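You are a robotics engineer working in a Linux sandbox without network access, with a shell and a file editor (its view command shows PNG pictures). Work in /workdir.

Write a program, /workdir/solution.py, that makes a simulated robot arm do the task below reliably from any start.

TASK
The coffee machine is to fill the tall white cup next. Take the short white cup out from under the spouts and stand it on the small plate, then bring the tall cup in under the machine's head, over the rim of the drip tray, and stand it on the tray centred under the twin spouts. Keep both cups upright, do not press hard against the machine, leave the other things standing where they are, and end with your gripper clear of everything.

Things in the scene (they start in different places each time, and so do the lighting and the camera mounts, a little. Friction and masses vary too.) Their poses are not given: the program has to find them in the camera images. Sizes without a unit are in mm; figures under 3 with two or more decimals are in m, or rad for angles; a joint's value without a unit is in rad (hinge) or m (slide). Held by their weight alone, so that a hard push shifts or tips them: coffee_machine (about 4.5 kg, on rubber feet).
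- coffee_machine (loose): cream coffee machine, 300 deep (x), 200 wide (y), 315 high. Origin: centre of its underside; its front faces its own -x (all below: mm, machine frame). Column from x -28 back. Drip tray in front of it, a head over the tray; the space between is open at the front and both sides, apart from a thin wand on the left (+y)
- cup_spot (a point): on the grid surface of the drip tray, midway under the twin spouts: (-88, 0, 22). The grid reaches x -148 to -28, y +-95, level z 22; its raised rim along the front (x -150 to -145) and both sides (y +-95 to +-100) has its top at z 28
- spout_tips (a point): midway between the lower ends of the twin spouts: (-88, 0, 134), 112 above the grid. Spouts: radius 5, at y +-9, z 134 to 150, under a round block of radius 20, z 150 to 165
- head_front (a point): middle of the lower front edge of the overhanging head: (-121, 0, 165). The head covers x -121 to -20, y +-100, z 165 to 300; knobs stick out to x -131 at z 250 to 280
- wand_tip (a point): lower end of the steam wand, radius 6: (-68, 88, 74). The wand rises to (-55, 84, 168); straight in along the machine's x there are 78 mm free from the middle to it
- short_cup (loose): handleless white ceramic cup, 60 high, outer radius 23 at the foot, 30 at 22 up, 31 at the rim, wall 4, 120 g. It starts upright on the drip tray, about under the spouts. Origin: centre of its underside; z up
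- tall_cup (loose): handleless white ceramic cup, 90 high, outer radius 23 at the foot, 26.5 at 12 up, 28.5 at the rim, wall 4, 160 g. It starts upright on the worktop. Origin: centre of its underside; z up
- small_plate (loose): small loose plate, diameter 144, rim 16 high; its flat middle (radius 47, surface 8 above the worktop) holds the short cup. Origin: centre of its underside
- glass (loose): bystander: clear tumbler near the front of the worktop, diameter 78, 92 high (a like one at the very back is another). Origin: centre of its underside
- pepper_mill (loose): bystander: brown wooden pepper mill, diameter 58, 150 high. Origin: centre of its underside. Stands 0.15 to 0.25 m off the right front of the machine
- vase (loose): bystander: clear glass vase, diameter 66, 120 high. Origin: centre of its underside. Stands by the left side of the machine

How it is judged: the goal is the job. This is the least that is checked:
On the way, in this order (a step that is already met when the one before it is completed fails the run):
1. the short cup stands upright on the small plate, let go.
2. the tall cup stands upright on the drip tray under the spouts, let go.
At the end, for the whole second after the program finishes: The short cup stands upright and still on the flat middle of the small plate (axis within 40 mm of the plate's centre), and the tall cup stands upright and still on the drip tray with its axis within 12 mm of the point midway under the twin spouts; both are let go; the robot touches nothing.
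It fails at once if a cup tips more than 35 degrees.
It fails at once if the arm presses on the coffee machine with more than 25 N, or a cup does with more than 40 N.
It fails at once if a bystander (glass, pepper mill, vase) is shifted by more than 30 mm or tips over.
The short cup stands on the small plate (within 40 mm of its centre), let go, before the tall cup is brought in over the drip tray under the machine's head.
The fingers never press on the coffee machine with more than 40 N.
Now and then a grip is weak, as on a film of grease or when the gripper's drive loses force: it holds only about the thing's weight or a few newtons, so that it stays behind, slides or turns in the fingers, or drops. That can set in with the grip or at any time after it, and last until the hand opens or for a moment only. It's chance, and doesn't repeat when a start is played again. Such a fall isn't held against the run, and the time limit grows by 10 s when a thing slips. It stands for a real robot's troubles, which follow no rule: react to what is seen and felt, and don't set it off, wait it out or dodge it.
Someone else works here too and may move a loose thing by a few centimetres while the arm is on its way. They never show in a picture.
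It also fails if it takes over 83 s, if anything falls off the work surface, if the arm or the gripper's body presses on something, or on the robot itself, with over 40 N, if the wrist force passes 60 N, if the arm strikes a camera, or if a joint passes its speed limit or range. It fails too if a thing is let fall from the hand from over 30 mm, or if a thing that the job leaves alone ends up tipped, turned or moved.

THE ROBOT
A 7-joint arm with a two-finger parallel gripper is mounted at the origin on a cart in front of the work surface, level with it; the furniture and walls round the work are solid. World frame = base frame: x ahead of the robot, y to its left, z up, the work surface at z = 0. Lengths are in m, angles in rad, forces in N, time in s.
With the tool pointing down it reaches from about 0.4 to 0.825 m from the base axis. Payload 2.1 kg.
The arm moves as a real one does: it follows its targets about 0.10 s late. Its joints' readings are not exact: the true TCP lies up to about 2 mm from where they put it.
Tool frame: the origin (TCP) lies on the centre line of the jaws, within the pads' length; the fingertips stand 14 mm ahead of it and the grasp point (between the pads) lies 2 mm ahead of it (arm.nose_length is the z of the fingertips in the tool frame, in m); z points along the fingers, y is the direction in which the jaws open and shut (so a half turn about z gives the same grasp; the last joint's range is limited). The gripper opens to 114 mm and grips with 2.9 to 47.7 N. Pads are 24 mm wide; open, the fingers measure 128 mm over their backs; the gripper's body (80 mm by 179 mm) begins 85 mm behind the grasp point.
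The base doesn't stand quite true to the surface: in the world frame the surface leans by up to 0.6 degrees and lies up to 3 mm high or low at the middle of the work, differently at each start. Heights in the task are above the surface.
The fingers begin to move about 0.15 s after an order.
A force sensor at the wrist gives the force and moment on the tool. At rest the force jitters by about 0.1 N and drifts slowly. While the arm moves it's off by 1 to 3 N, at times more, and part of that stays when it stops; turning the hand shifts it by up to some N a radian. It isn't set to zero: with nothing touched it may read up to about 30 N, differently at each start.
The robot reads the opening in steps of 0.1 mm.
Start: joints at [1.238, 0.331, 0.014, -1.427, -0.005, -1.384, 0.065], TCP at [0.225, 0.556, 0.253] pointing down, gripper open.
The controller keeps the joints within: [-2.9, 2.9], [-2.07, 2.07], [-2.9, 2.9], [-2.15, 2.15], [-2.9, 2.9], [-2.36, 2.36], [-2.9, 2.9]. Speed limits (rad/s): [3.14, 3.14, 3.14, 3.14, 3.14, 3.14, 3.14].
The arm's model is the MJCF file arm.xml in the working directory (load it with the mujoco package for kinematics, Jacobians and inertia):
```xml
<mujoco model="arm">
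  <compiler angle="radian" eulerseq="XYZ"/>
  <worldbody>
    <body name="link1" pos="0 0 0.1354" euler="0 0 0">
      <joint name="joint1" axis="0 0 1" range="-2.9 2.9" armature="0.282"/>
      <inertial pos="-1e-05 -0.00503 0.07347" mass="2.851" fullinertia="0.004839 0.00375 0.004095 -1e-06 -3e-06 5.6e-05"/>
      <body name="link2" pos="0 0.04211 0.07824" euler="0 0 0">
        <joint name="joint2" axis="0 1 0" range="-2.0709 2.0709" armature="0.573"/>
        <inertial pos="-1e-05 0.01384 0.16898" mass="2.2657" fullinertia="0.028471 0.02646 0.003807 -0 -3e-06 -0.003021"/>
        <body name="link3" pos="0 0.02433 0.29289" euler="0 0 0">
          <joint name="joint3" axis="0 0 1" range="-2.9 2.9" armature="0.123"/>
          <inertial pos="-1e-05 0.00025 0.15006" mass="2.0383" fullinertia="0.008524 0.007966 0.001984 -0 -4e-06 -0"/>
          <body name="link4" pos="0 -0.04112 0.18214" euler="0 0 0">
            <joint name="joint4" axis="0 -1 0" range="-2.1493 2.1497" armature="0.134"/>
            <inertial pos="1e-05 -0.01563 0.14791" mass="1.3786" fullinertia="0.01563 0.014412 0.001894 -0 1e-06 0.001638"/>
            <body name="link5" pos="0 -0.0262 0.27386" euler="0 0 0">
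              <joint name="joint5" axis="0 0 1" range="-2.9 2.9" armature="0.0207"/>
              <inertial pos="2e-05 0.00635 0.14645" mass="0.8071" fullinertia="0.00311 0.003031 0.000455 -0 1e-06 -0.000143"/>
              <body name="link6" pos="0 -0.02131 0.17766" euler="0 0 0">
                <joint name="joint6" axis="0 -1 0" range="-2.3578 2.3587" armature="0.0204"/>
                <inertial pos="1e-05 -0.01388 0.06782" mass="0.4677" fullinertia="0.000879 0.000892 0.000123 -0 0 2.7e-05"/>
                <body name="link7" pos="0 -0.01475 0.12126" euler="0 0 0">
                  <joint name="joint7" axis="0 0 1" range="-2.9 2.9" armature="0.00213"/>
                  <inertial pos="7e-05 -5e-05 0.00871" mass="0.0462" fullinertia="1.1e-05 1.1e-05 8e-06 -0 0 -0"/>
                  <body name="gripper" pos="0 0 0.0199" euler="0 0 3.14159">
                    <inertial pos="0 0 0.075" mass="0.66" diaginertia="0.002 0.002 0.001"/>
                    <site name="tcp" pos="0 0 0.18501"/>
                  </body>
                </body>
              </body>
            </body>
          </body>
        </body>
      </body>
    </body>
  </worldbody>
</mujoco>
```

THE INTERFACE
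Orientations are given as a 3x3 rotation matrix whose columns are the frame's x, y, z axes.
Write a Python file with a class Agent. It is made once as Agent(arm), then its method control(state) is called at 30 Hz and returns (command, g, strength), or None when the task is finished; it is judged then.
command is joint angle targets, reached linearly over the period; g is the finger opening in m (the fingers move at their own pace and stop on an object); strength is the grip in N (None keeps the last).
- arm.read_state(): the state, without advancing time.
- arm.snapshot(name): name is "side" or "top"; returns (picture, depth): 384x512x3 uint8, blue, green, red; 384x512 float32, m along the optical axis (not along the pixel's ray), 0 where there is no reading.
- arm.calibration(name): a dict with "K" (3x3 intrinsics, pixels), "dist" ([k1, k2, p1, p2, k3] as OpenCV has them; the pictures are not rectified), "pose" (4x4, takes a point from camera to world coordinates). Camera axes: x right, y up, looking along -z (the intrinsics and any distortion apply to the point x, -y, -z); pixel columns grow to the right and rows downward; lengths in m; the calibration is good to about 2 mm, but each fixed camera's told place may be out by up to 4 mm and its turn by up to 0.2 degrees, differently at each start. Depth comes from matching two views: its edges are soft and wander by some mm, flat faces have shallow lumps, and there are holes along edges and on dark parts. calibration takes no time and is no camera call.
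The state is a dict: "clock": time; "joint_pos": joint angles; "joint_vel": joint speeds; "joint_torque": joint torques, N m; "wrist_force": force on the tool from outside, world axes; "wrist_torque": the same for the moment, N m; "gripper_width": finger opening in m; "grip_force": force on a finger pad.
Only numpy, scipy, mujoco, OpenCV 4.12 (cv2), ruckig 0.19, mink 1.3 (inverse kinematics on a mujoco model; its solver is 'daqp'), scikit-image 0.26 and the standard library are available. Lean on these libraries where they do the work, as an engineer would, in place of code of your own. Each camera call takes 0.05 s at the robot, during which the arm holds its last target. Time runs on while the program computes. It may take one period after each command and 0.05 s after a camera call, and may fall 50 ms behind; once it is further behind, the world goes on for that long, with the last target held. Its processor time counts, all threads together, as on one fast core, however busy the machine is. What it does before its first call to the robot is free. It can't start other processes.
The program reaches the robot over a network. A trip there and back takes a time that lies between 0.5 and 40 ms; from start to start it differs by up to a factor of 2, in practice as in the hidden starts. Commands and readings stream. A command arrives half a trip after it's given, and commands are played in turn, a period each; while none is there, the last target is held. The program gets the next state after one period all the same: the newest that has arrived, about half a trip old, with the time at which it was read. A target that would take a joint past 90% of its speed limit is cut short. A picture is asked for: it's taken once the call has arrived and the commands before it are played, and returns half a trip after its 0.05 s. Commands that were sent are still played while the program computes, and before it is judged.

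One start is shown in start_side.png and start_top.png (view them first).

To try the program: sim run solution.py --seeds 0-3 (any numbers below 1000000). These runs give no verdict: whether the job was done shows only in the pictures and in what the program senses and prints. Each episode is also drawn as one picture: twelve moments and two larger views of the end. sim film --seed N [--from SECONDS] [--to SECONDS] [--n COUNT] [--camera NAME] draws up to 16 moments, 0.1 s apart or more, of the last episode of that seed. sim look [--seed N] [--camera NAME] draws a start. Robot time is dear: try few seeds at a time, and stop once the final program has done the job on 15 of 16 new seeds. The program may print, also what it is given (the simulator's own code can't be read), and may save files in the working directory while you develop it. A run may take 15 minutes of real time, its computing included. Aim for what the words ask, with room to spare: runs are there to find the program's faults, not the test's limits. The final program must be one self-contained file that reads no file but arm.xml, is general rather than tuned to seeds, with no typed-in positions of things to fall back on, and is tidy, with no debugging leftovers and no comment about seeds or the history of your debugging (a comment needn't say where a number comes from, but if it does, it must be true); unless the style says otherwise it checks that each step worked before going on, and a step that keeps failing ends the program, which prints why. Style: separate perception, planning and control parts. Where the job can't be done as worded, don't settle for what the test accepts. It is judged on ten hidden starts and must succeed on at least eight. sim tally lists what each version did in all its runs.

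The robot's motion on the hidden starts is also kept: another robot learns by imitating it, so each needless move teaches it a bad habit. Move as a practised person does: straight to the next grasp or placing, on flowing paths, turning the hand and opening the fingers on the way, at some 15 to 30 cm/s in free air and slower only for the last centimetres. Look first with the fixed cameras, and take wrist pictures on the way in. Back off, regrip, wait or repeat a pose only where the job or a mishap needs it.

View /workdir/start_side.png

View /workdir/start_top.png

```bash
cd /workdir; ls -la; cat arm.xml; sim --help; sim run --help; nproc; python -V
```

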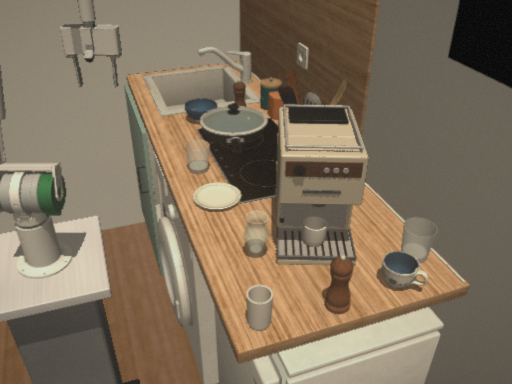

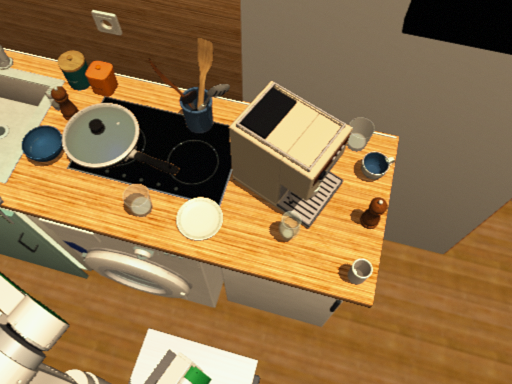

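```text
total 600
drwxr-xr-x  3 agent agent   4096 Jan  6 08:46 .
drwxr-xr-x 23 root  root    4096 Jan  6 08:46 ..
-rw-r--r--  1 agent agent   2408 Jan  1  1970 arm.xml
drwxr-xr-x  2 agent agent   4096 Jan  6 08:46 pics
-rw-r--r--  1 agent agent 292027 Jan  1  1970 start_side.png
-rw-r--r--  1 agent agent 301536 Jan  1  1970 start_top.png
<mujoco model="arm">
  <compiler angle="radian" eulerseq="XYZ"/>
  <worldbody>
    <body name="link1" pos="0 0 0.1354" euler="0 0 0">
      <joint name="joint1" axis="0 0 1" range="-2.9 2.9" armature="0.282"/>
      <inertial pos="-1e-05 -0.00503 0.07347" mass="2.851" fullinertia="0.004839 0.00375 0.004095 -1e-06 -3e-06 5.6e-05"/>
      <body name="link2" pos="0 0.04211 0.07824" euler="0 0 0">
        <joint name="joint2" axis="0 1 0" range="-2.0709 2.0709" armature="0.573"/>
        <inertial pos="-1e-05 0.01384 0.16898" mass="2.2657" fullinertia="0.028471 0.02646 0.003807 -0 -3e-06 -0.003021"/>
        <body name="link3" pos="0 0.02433 0.29289" euler="0 0 0">
          <joint name="joint3" axis="0 0 1" range="-2.9 2.9" armature="0.123"/>
          <inertial pos="-1e-05 0.00025 0.15006" mass="2.0383" fullinertia="0.008524 0.007966 0.001984 -0 -4e-06 -0"/>
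          <body name="link4" pos="0 -0.04112 0.18214" euler="0 0 0">
            <joint name="joint4" axis="0 -1 0" range="-2.1493 2.1497" armature="0.134"/>
            <inertial pos="1e-05 -0.01563 0.14791" mass="1.3786" fullinertia="0.01563 0.014412 0.001894 -0 1e-06 0.001638"/>
            <body name="link5" pos="0 -0.0262 0.27386" euler="0 0 0">
              <joint name="joint5" axis="0 0 1" range="-2.9 2.9" armature="0.0207"/>
              <inertial pos="2e-05 0.00635 0.14645" mass="0.8071" fullinertia="0.00311 0.003031 0.000455 -0 1e-06 -0.000143"/>
              <body name="link6" pos="0 -0.02131 0.17766" euler="0 0 0">
                <joint name="joint6" axis="0 -1 0" range="-2.3578 2.3587" armature="0.0204"/>
                <inertial pos="1e-05 -0.01388 0.06782" mass="0.4677" fullinertia="0.000879 0.000892 0.000123 -0 0 2.7e-05"/>
                <body name="link7" pos="0 -0.01475 0.12126" euler="0 0 0">
                  <joint name="joint7" axis="0 0 1" range="-2.9 2.9" armature="0.00213"/>
                  <inertial pos="7e-05 -5e-05 0.00871" mass="0.0462" fullinertia="1.1e-05 1.1e-05 8e-06 -0 0 -0"/>
                  <body name="gripper" pos="0 0 0.0199" euler="0 0 3.14159">
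                    <inertial pos="0 0 0.075" mass="0.66" diaginertia="0.002 0.002 0.001"/>
                    <site name="tcp" pos="0 0 0.18501"/>
                  </body>
                </body>
              </body>
            </body>
          </body>
        </body>
      </body>
    </body>
  </worldbody>
</mujoco>usage: sim [-h] {run,look,film,tally} ...

positional arguments:
  {run,look,film,tally}

options:
  -h, --help            show this help message and exit
usage: sim run [-h] [--seeds SEEDS] [--film] program

positional arguments:
  program

options:
  -h, --help     show this help message and exit
  --seeds SEEDS
  --film
4
Python 3.13.15
```

```bash
cd /workdir; mkdir -p data dev; cat > dev/cap.py <<'E'
import numpy as np, pickle, time, os
class Agent:
    def __init__(s, arm):
        s.arm=arm
    def control(s, st):
        a=s.arm
        d={'state':st}
        for n in ('side','top'):
            d[n]=[a.snapshot(n) for _ in range(2)]
            d[n+'_cal']=a.calibration(n)
        print(st, [x for x in dir(a) if not x.startswith('_')], a.nose_length)
        print(d['side_cal'],d['top_cal'])
        k=len(os.listdir('/workdir/data'))
        pickle.dump(d,open('/workdir/data/c%d_%d.pkl'%(k,os.getpid()),'wb'))
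        return None
E
time sim run dev/cap.py --seeds 0-1; ls data pics; sim look --help; sim film --help
```

```text
seed 0: ran (1.57 s)
  peaks (forces smoothed over 0.04 s; joint_speed as a share of its limit): {'wrist_N': 0.01, 'joint_speed': 0.0}
  printed:
    {'clock': 0.0, 'joint_pos': array([ 1.2384563 ,  0.3347787 ,  0.01738393, -1.42730842, -0.00452468,
           -1.3803146 ,  0.06659776]), 'joint_vel': array([-0.00115222, -0.00064349, -0.0011088 ,  0.00036914,  0.00109984,
            0.00214936,  0.00064054]), 'joint_torque': array([ 5.12579880e-02, -1.93564859e+01, -8.84929805e-01,  1.24983479e+01,
           -5.96338654e-01, -2.09406980e-02,  6.51851443e-03]), 'wrist_force': array([  6.89739452,  13.2920834 , -22.2664902 ]), 'wrist_torque': array([ 0.3159965 , -0.40837565, -0.14915842]), 'grip_force': 0.0, 'gripper_width': 0.11356799999999999} ['IKError', 'calibration', 'nose_length', 'read_state', 'snapshot'] 0.014
    {'K': array([[491.48377398,   0.        , 251.87385321],
           [  0.        , 491.48377398, 191.50308265],
           [  0.        ,   0.        ,   1.        ]]), 'dist': array([-0.07229083,  0.        ,  0.        ,  0.        ,  0.        ]), 'pose': array([[ 0.92853322,  0.21427756, -0.30316858,  0.16848096],
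           [-0.37064679,  0.48855397, -0.78989618, -1.07012386],
           [-0.02114281,  0.8458133 ,  0.53305988,  0.82144005],
           [ 0.        ,  0.        ,  0.        ,  1.        ]])} {'K': array([[451.61440181,   0.        , 250.10914549],
           [  0.        , 451.61440181, 189.65590819],
           [  0.        ,   0.        ,   1.        ]]), 'dist': array([0.00117473, 0.        , 0.        , 0.        , 0.        ]), 'pose': array([[ 0.27629914,  0.86687146, -0.41496104,  0.03740495],
           [-0.9610675 ,  0.2479422 , -0.12195869, -0.17026873],
           [-0.00283615,  0.43250265,  0.9016282 ,  1.30679989],
           [ 0.        ,  0.        ,  0.        ,  1.        ]])}
seed 1: ran (1.53 s)
  peaks (forces smoothed over 0.04 s; joint_speed as a share of its limit): {'wrist_N': 0.29, 'joint_speed': 0.01}
  printed:
    {'clock': 0.0, 'joint_pos': array([ 1.23962145,  0.33470351,  0.01748396, -1.43145195, -0.00456897,
           -1.38033707,  0.06699477]), 'joint_vel': array([ 0.00288781,  0.00314966,  0.00626227, -0.00319194,  0.01247514,
           -0.00347751, -0.00157503]), 'joint_torque': array([-1.99181169e-01, -1.91029870e+01, -9.72103694e-01,  1.00692633e+01,
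           -5.59368825e-01, -1.08141381e-02,  1.99918547e-02]), 'wrist_force': array([  1.98916137, -12.64656888,  -5.74103672]), 'wrist_torque': array([-0.13428809,  0.03573211, -0.15344899]), 'grip_force': 0.0, 'gripper_width': 0.11356799999999999} ['IKError', 'calibration', 'nose_length', 'read_state', 'snapshot'] 0.014
    {'K': array([[491.48377398,   0.        , 251.87385321],
           [  0.        , 491.48377398, 191.50308265],
           [  0.        ,   0.        ,   1.        ]]), 'dist': array([-0.07229083,  0.        ,  0.        ,  0.        ,  0.        ]), 'pose': array([[ 0.9346363 ,  0.21414772, -0.28389391,  0.19290213],
           [-0.35523598,  0.5258938 , -0.77281505, -1.05987059],
           [-0.01619853,  0.82315033,  0.56759241,  0.8510691 ],
           [ 0.        ,  0.        ,  0.        ,  1.        ]])} {'K': array([[451.61440181,   0.        , 250.10914549],
           [  0.        , 451.61440181, 189.65590819],
           [  0.        ,   0.        ,   1.        ]]), 'dist': array([0.00117473, 0.        , 0.        , 0.        , 0.        ]), 'pose': array([[ 0.25153223,  0.88745341, -0.38620977,  0.05022664],
           [-0.96777665,  0.22574476, -0.11156905, -0.17372471],
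           [-0.0118275 ,  0.40182801,  0.91563877,  1.30624759],
           [ 0.        ,  0.        ,  0.        ,  1.        ]])}
2 run
data:
c0_903.pkl
c1_902.pkl

pics:
usage: sim look [-h] [--seed SEED] [--camera CAMERA]

options:
  -h, --help       show this help message and exit
  --seed SEED
  --camera CAMERA
usage: sim film [-h] [--seed SEED] [--from START] [--to STOP] [--n N]
                [--camera CAMERA]

options:
  -h, --help       show this help message and exit
  --seed SEED
  --from START
  --to STOP
  --n N
  --camera CAMERA

real	0m8.792s
user	0m0.041s
sys	0m0.004s
```

```bash
cd /workdir; sed -i '/print(/d' dev/cap.py; for s in 2 3 4 5 6 7 8 9 10 11; do sim run dev/cap.py --seeds $s >/dev/null; done; ls data; cd data; for f in c*_*.pkl; do mv $f ${f%%_*}.pkl; done; cd ..; cat > dev/view.py <<'E'
import pickle,cv2,numpy as np
for n in ('side','top'):
    ims=[pickle.load(open(f'data/c{i}.pkl','rb'))[n][0][0] for i in range(12)]
    cv2.imwrite(f'pics/all_{n}.png',np.vstack([np.hstack(ims[r*4:r*4+4]) for r in range(3)]))
E
python dev/view.py
```

View /workdir/pics/all_side.png

View /workdir/pics/all_top.png

```text
c0_903.pkl
c10_1042.pkl
c11_1054.pkl
c1_902.pkl
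c2_946.pkl
c3_958.pkl
c4_970.pkl
c5_982.pkl
c6_994.pkl
c7_1006.pkl
c8_1018.pkl
c9_1030.pkl
```

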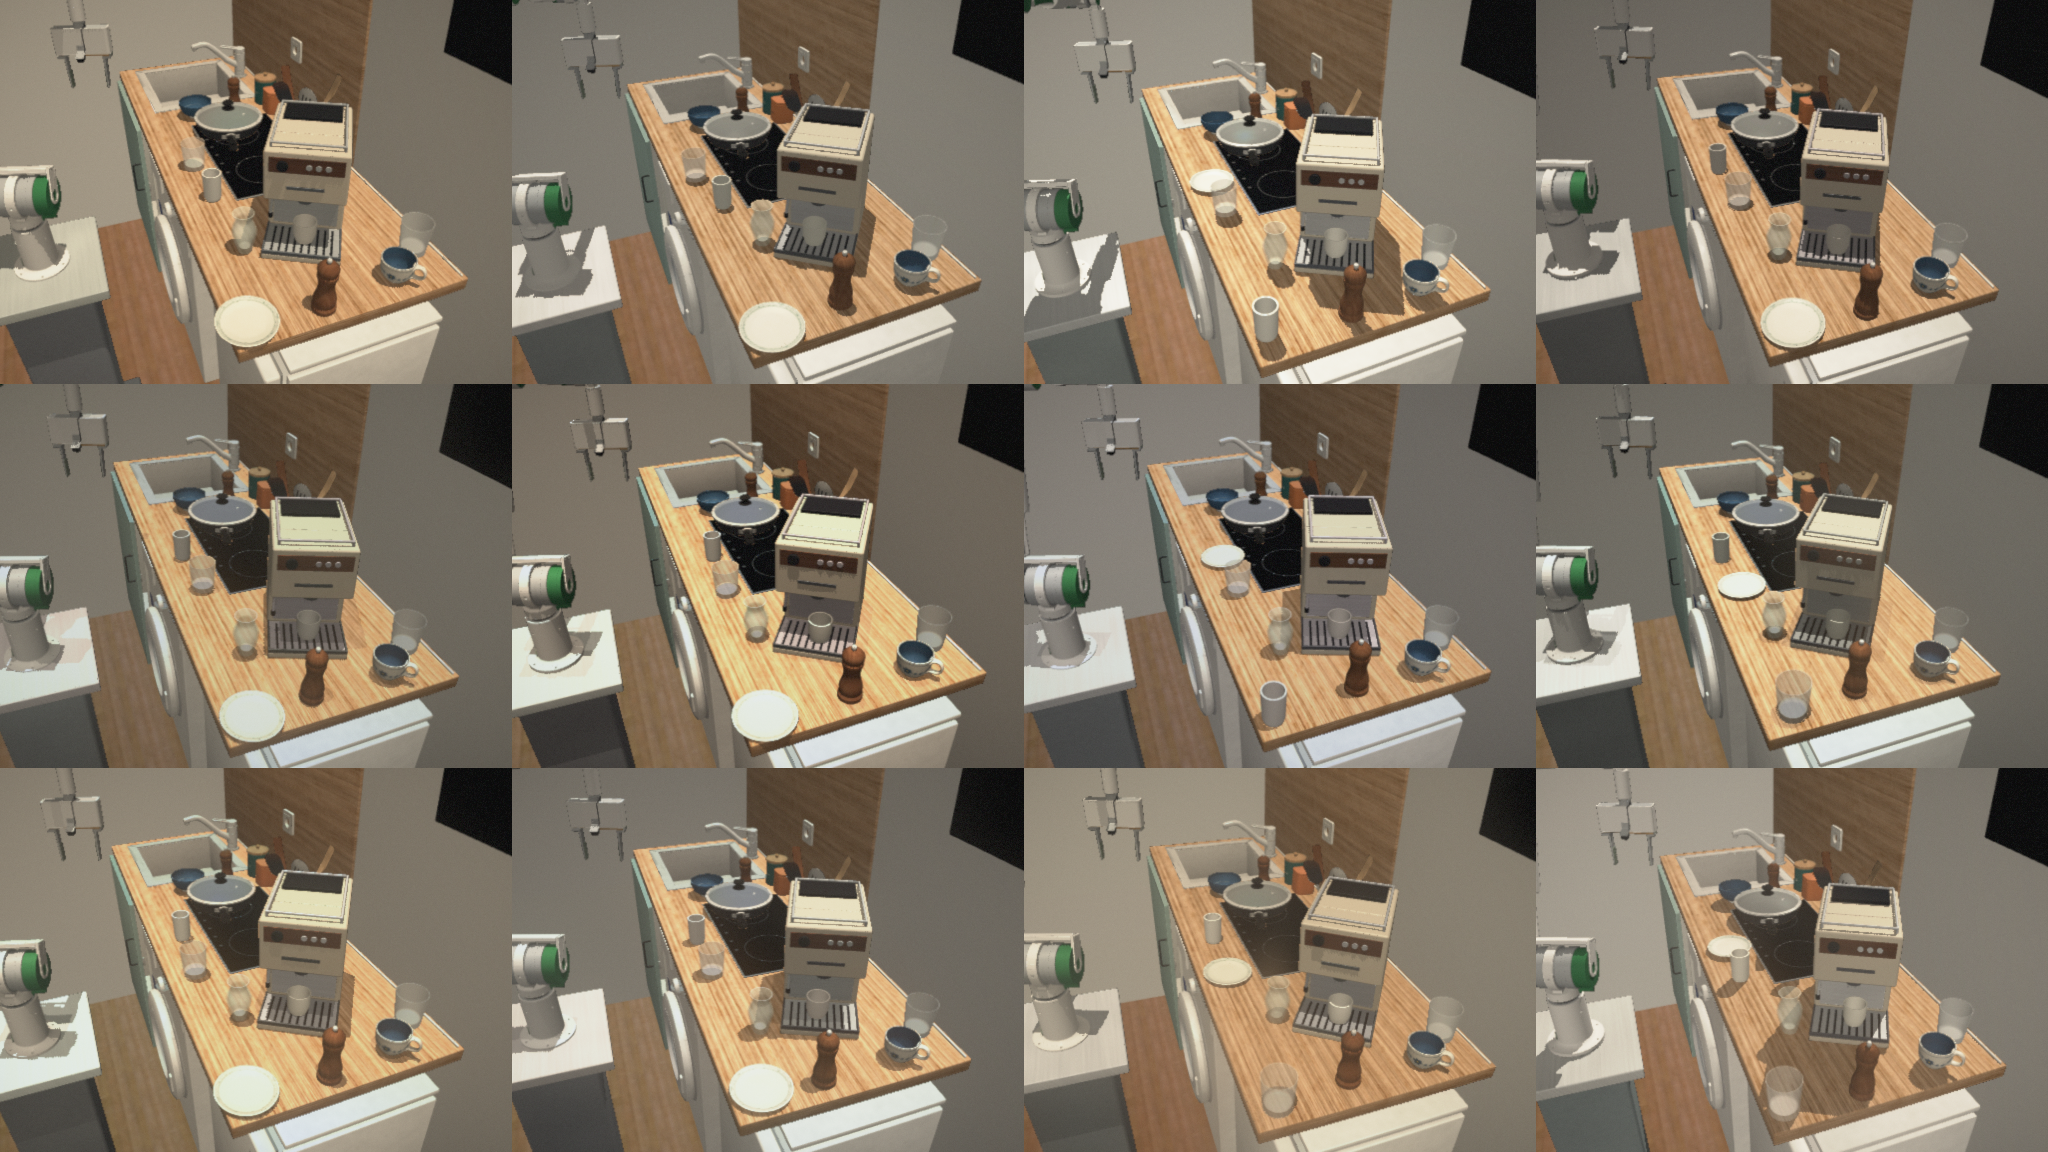

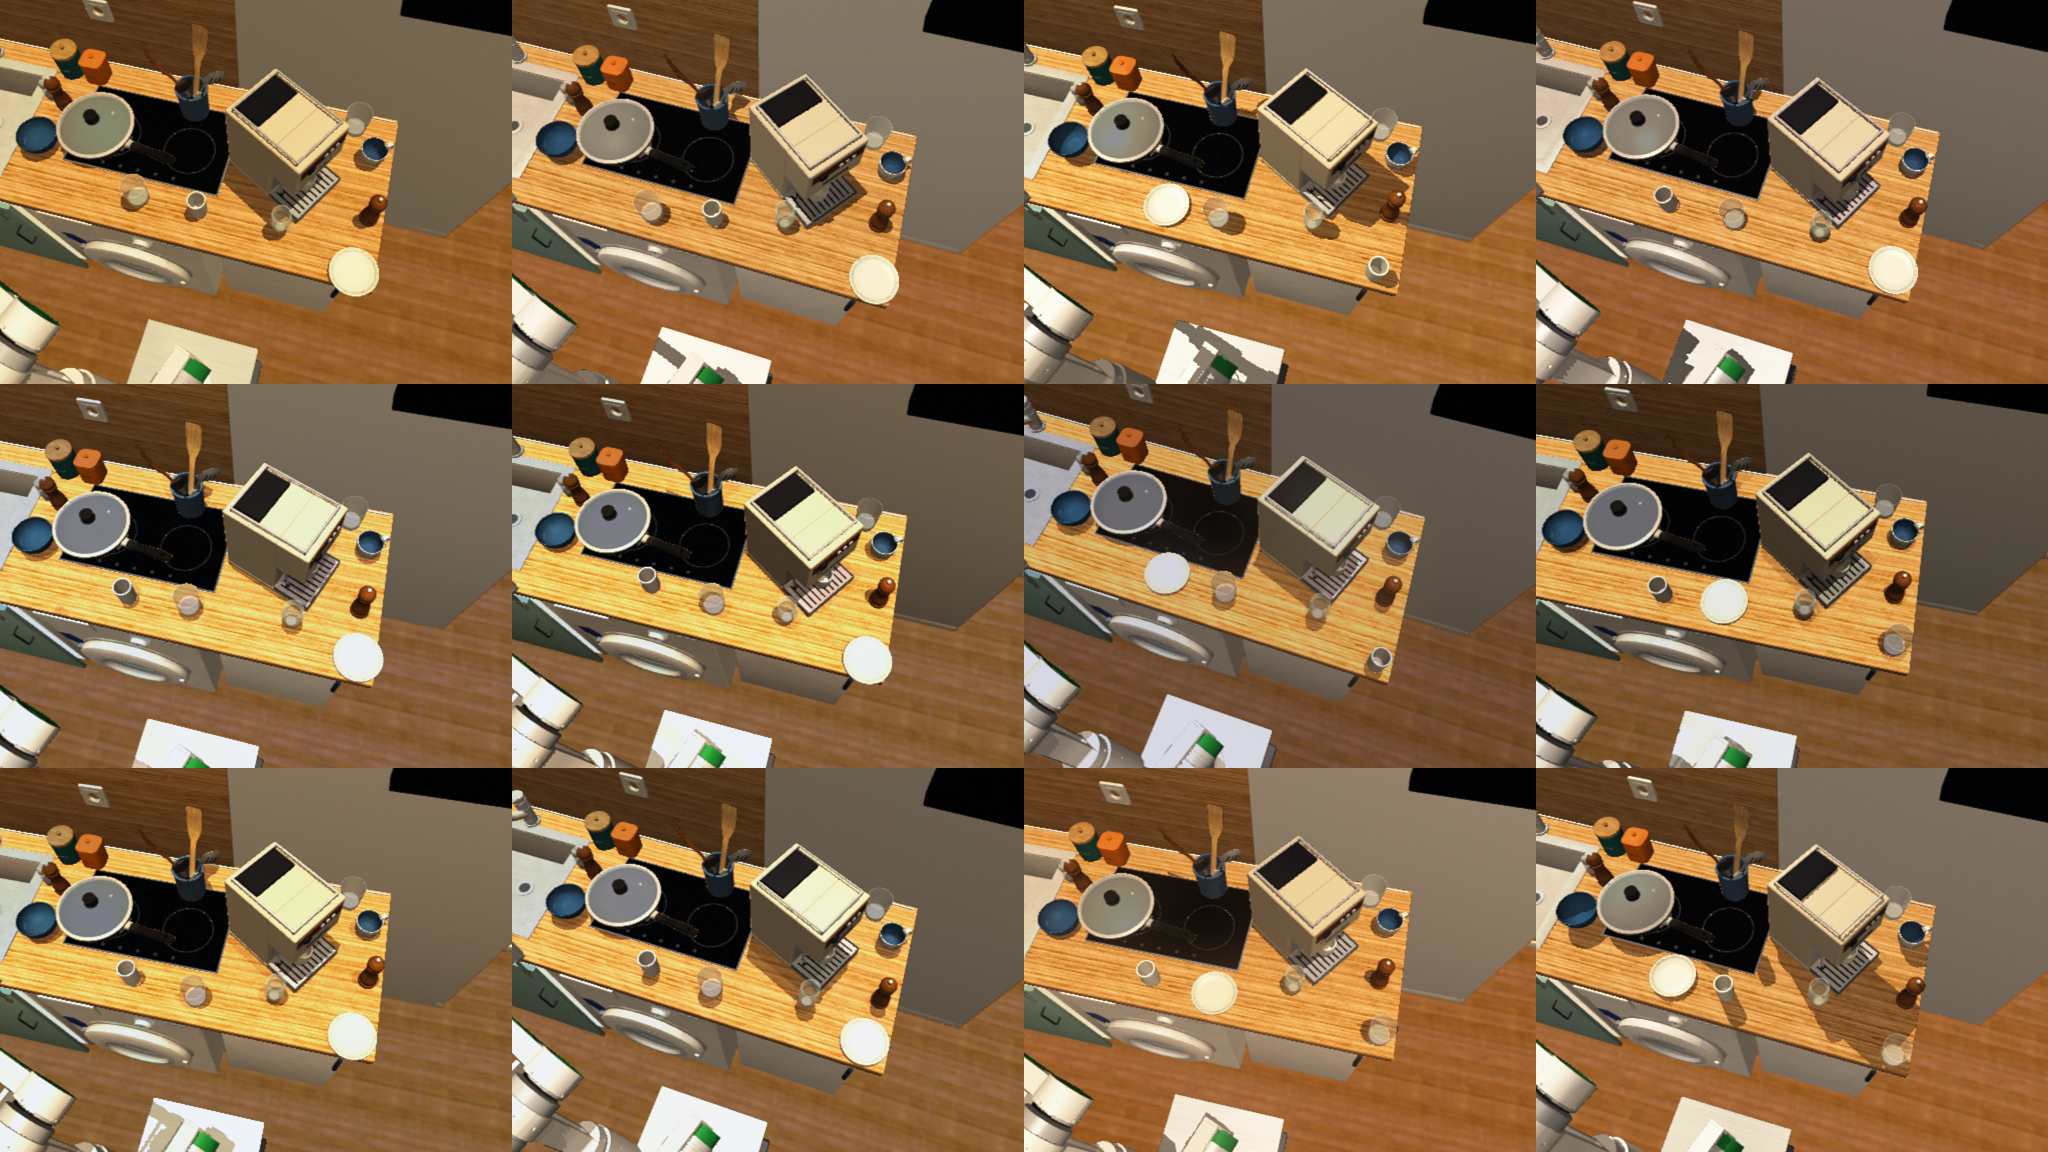

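```bash
cd /workdir; cat > dev/common.py <<'E'
import pickle,cv2,numpy as np
def load(i): return pickle.load(open(f'/workdir/data/c{i}.pkl','rb'))
def cloud(depth,cal):
    v,u=np.mgrid[:384,:512]
    n=cv2.undistortPoints(np.stack([u,v],-1).reshape(-1,1,2).astype(np.float64),cal['K'],cal['dist']).reshape(384,512,2)
    P=np.stack([n[...,0]*depth,-n[...,1]*depth,-depth],-1)
    return P@cal['pose'][:3,:3].T+cal['pose'][:3,3]
E
cat > dev/v2.py <<'E'
from common import *
import sys
d=load(int(sys.argv[1]))
rows=[];tops=[]
for n in ('side','top'):
    im,dep=d[n][0]; P=cloud(dep,d[n+'_cal'])
    h=cv2.applyColorMap(np.clip((P[...,2]+.02)/.2*255,0,255).astype(np.uint8),cv2.COLORMAP_TURBO); h[dep==0]=0
    rows.append(cv2.resize(np.hstack([im,h]),None,fx=2,fy=2,interpolation=cv2.INTER_NEAREST))
    m=(dep>0)&(P[...,2]>-.03)&(P[...,2]<.5)
    T=np.zeros((800,1300,3),np.uint8)
    p=P[m];c=h[m];o=np.argsort(p[:,2])
    for q,cc in zip(p[o],c[o]):
        cv2.circle(T,(int((.65-q[1])*1000),int((1.05-q[0])*1000)),1,cc.tolist(),-1)
    for x in np.arange(.3,1.05,.1): cv2.line(T,(0,int((1.05-x)*1000)),(1300,int((1.05-x)*1000)),(90,90,90));cv2.putText(T,'%.1f'%x,(0,int((1.05-x)*1000)),0,.5,(255,255,255))
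    for y in np.arange(-.6,.65,.1): cv2.line(T,(int((.65-y)*1000),0),(int((.65-y)*1000),800),(90,90,90));cv2.putText(T,'%.1f'%y,(int((.65-y)*1000),790),0,.5,(255,255,255))
    tops.append(T)
    print(n,np.std((dep-d[n][1][1])[(dep>0)&(d[n][1][1]>0)&m]),np.median(np.abs(dep-d[n][1][1])[(dep>0)&(d[n][1][1]>0)&m]))
cv2.imwrite('/workdir/pics/a.png',np.vstack(rows));cv2.imwrite('/workdir/pics/b.png',np.vstack(tops))
E
python dev/v2.py 0; python -c "import matplotlib"
```

View /workdir/pics/a.png

View /workdir/pics/b.png

```text
side 0.0073627303 0.0035068989
top 0.0062844395 0.003288269
Traceback (most recent call last):
  File "<string>", line 1, in <module>
    import matplotlib
ModuleNotFoundError: No module named 'matplotlib'
```

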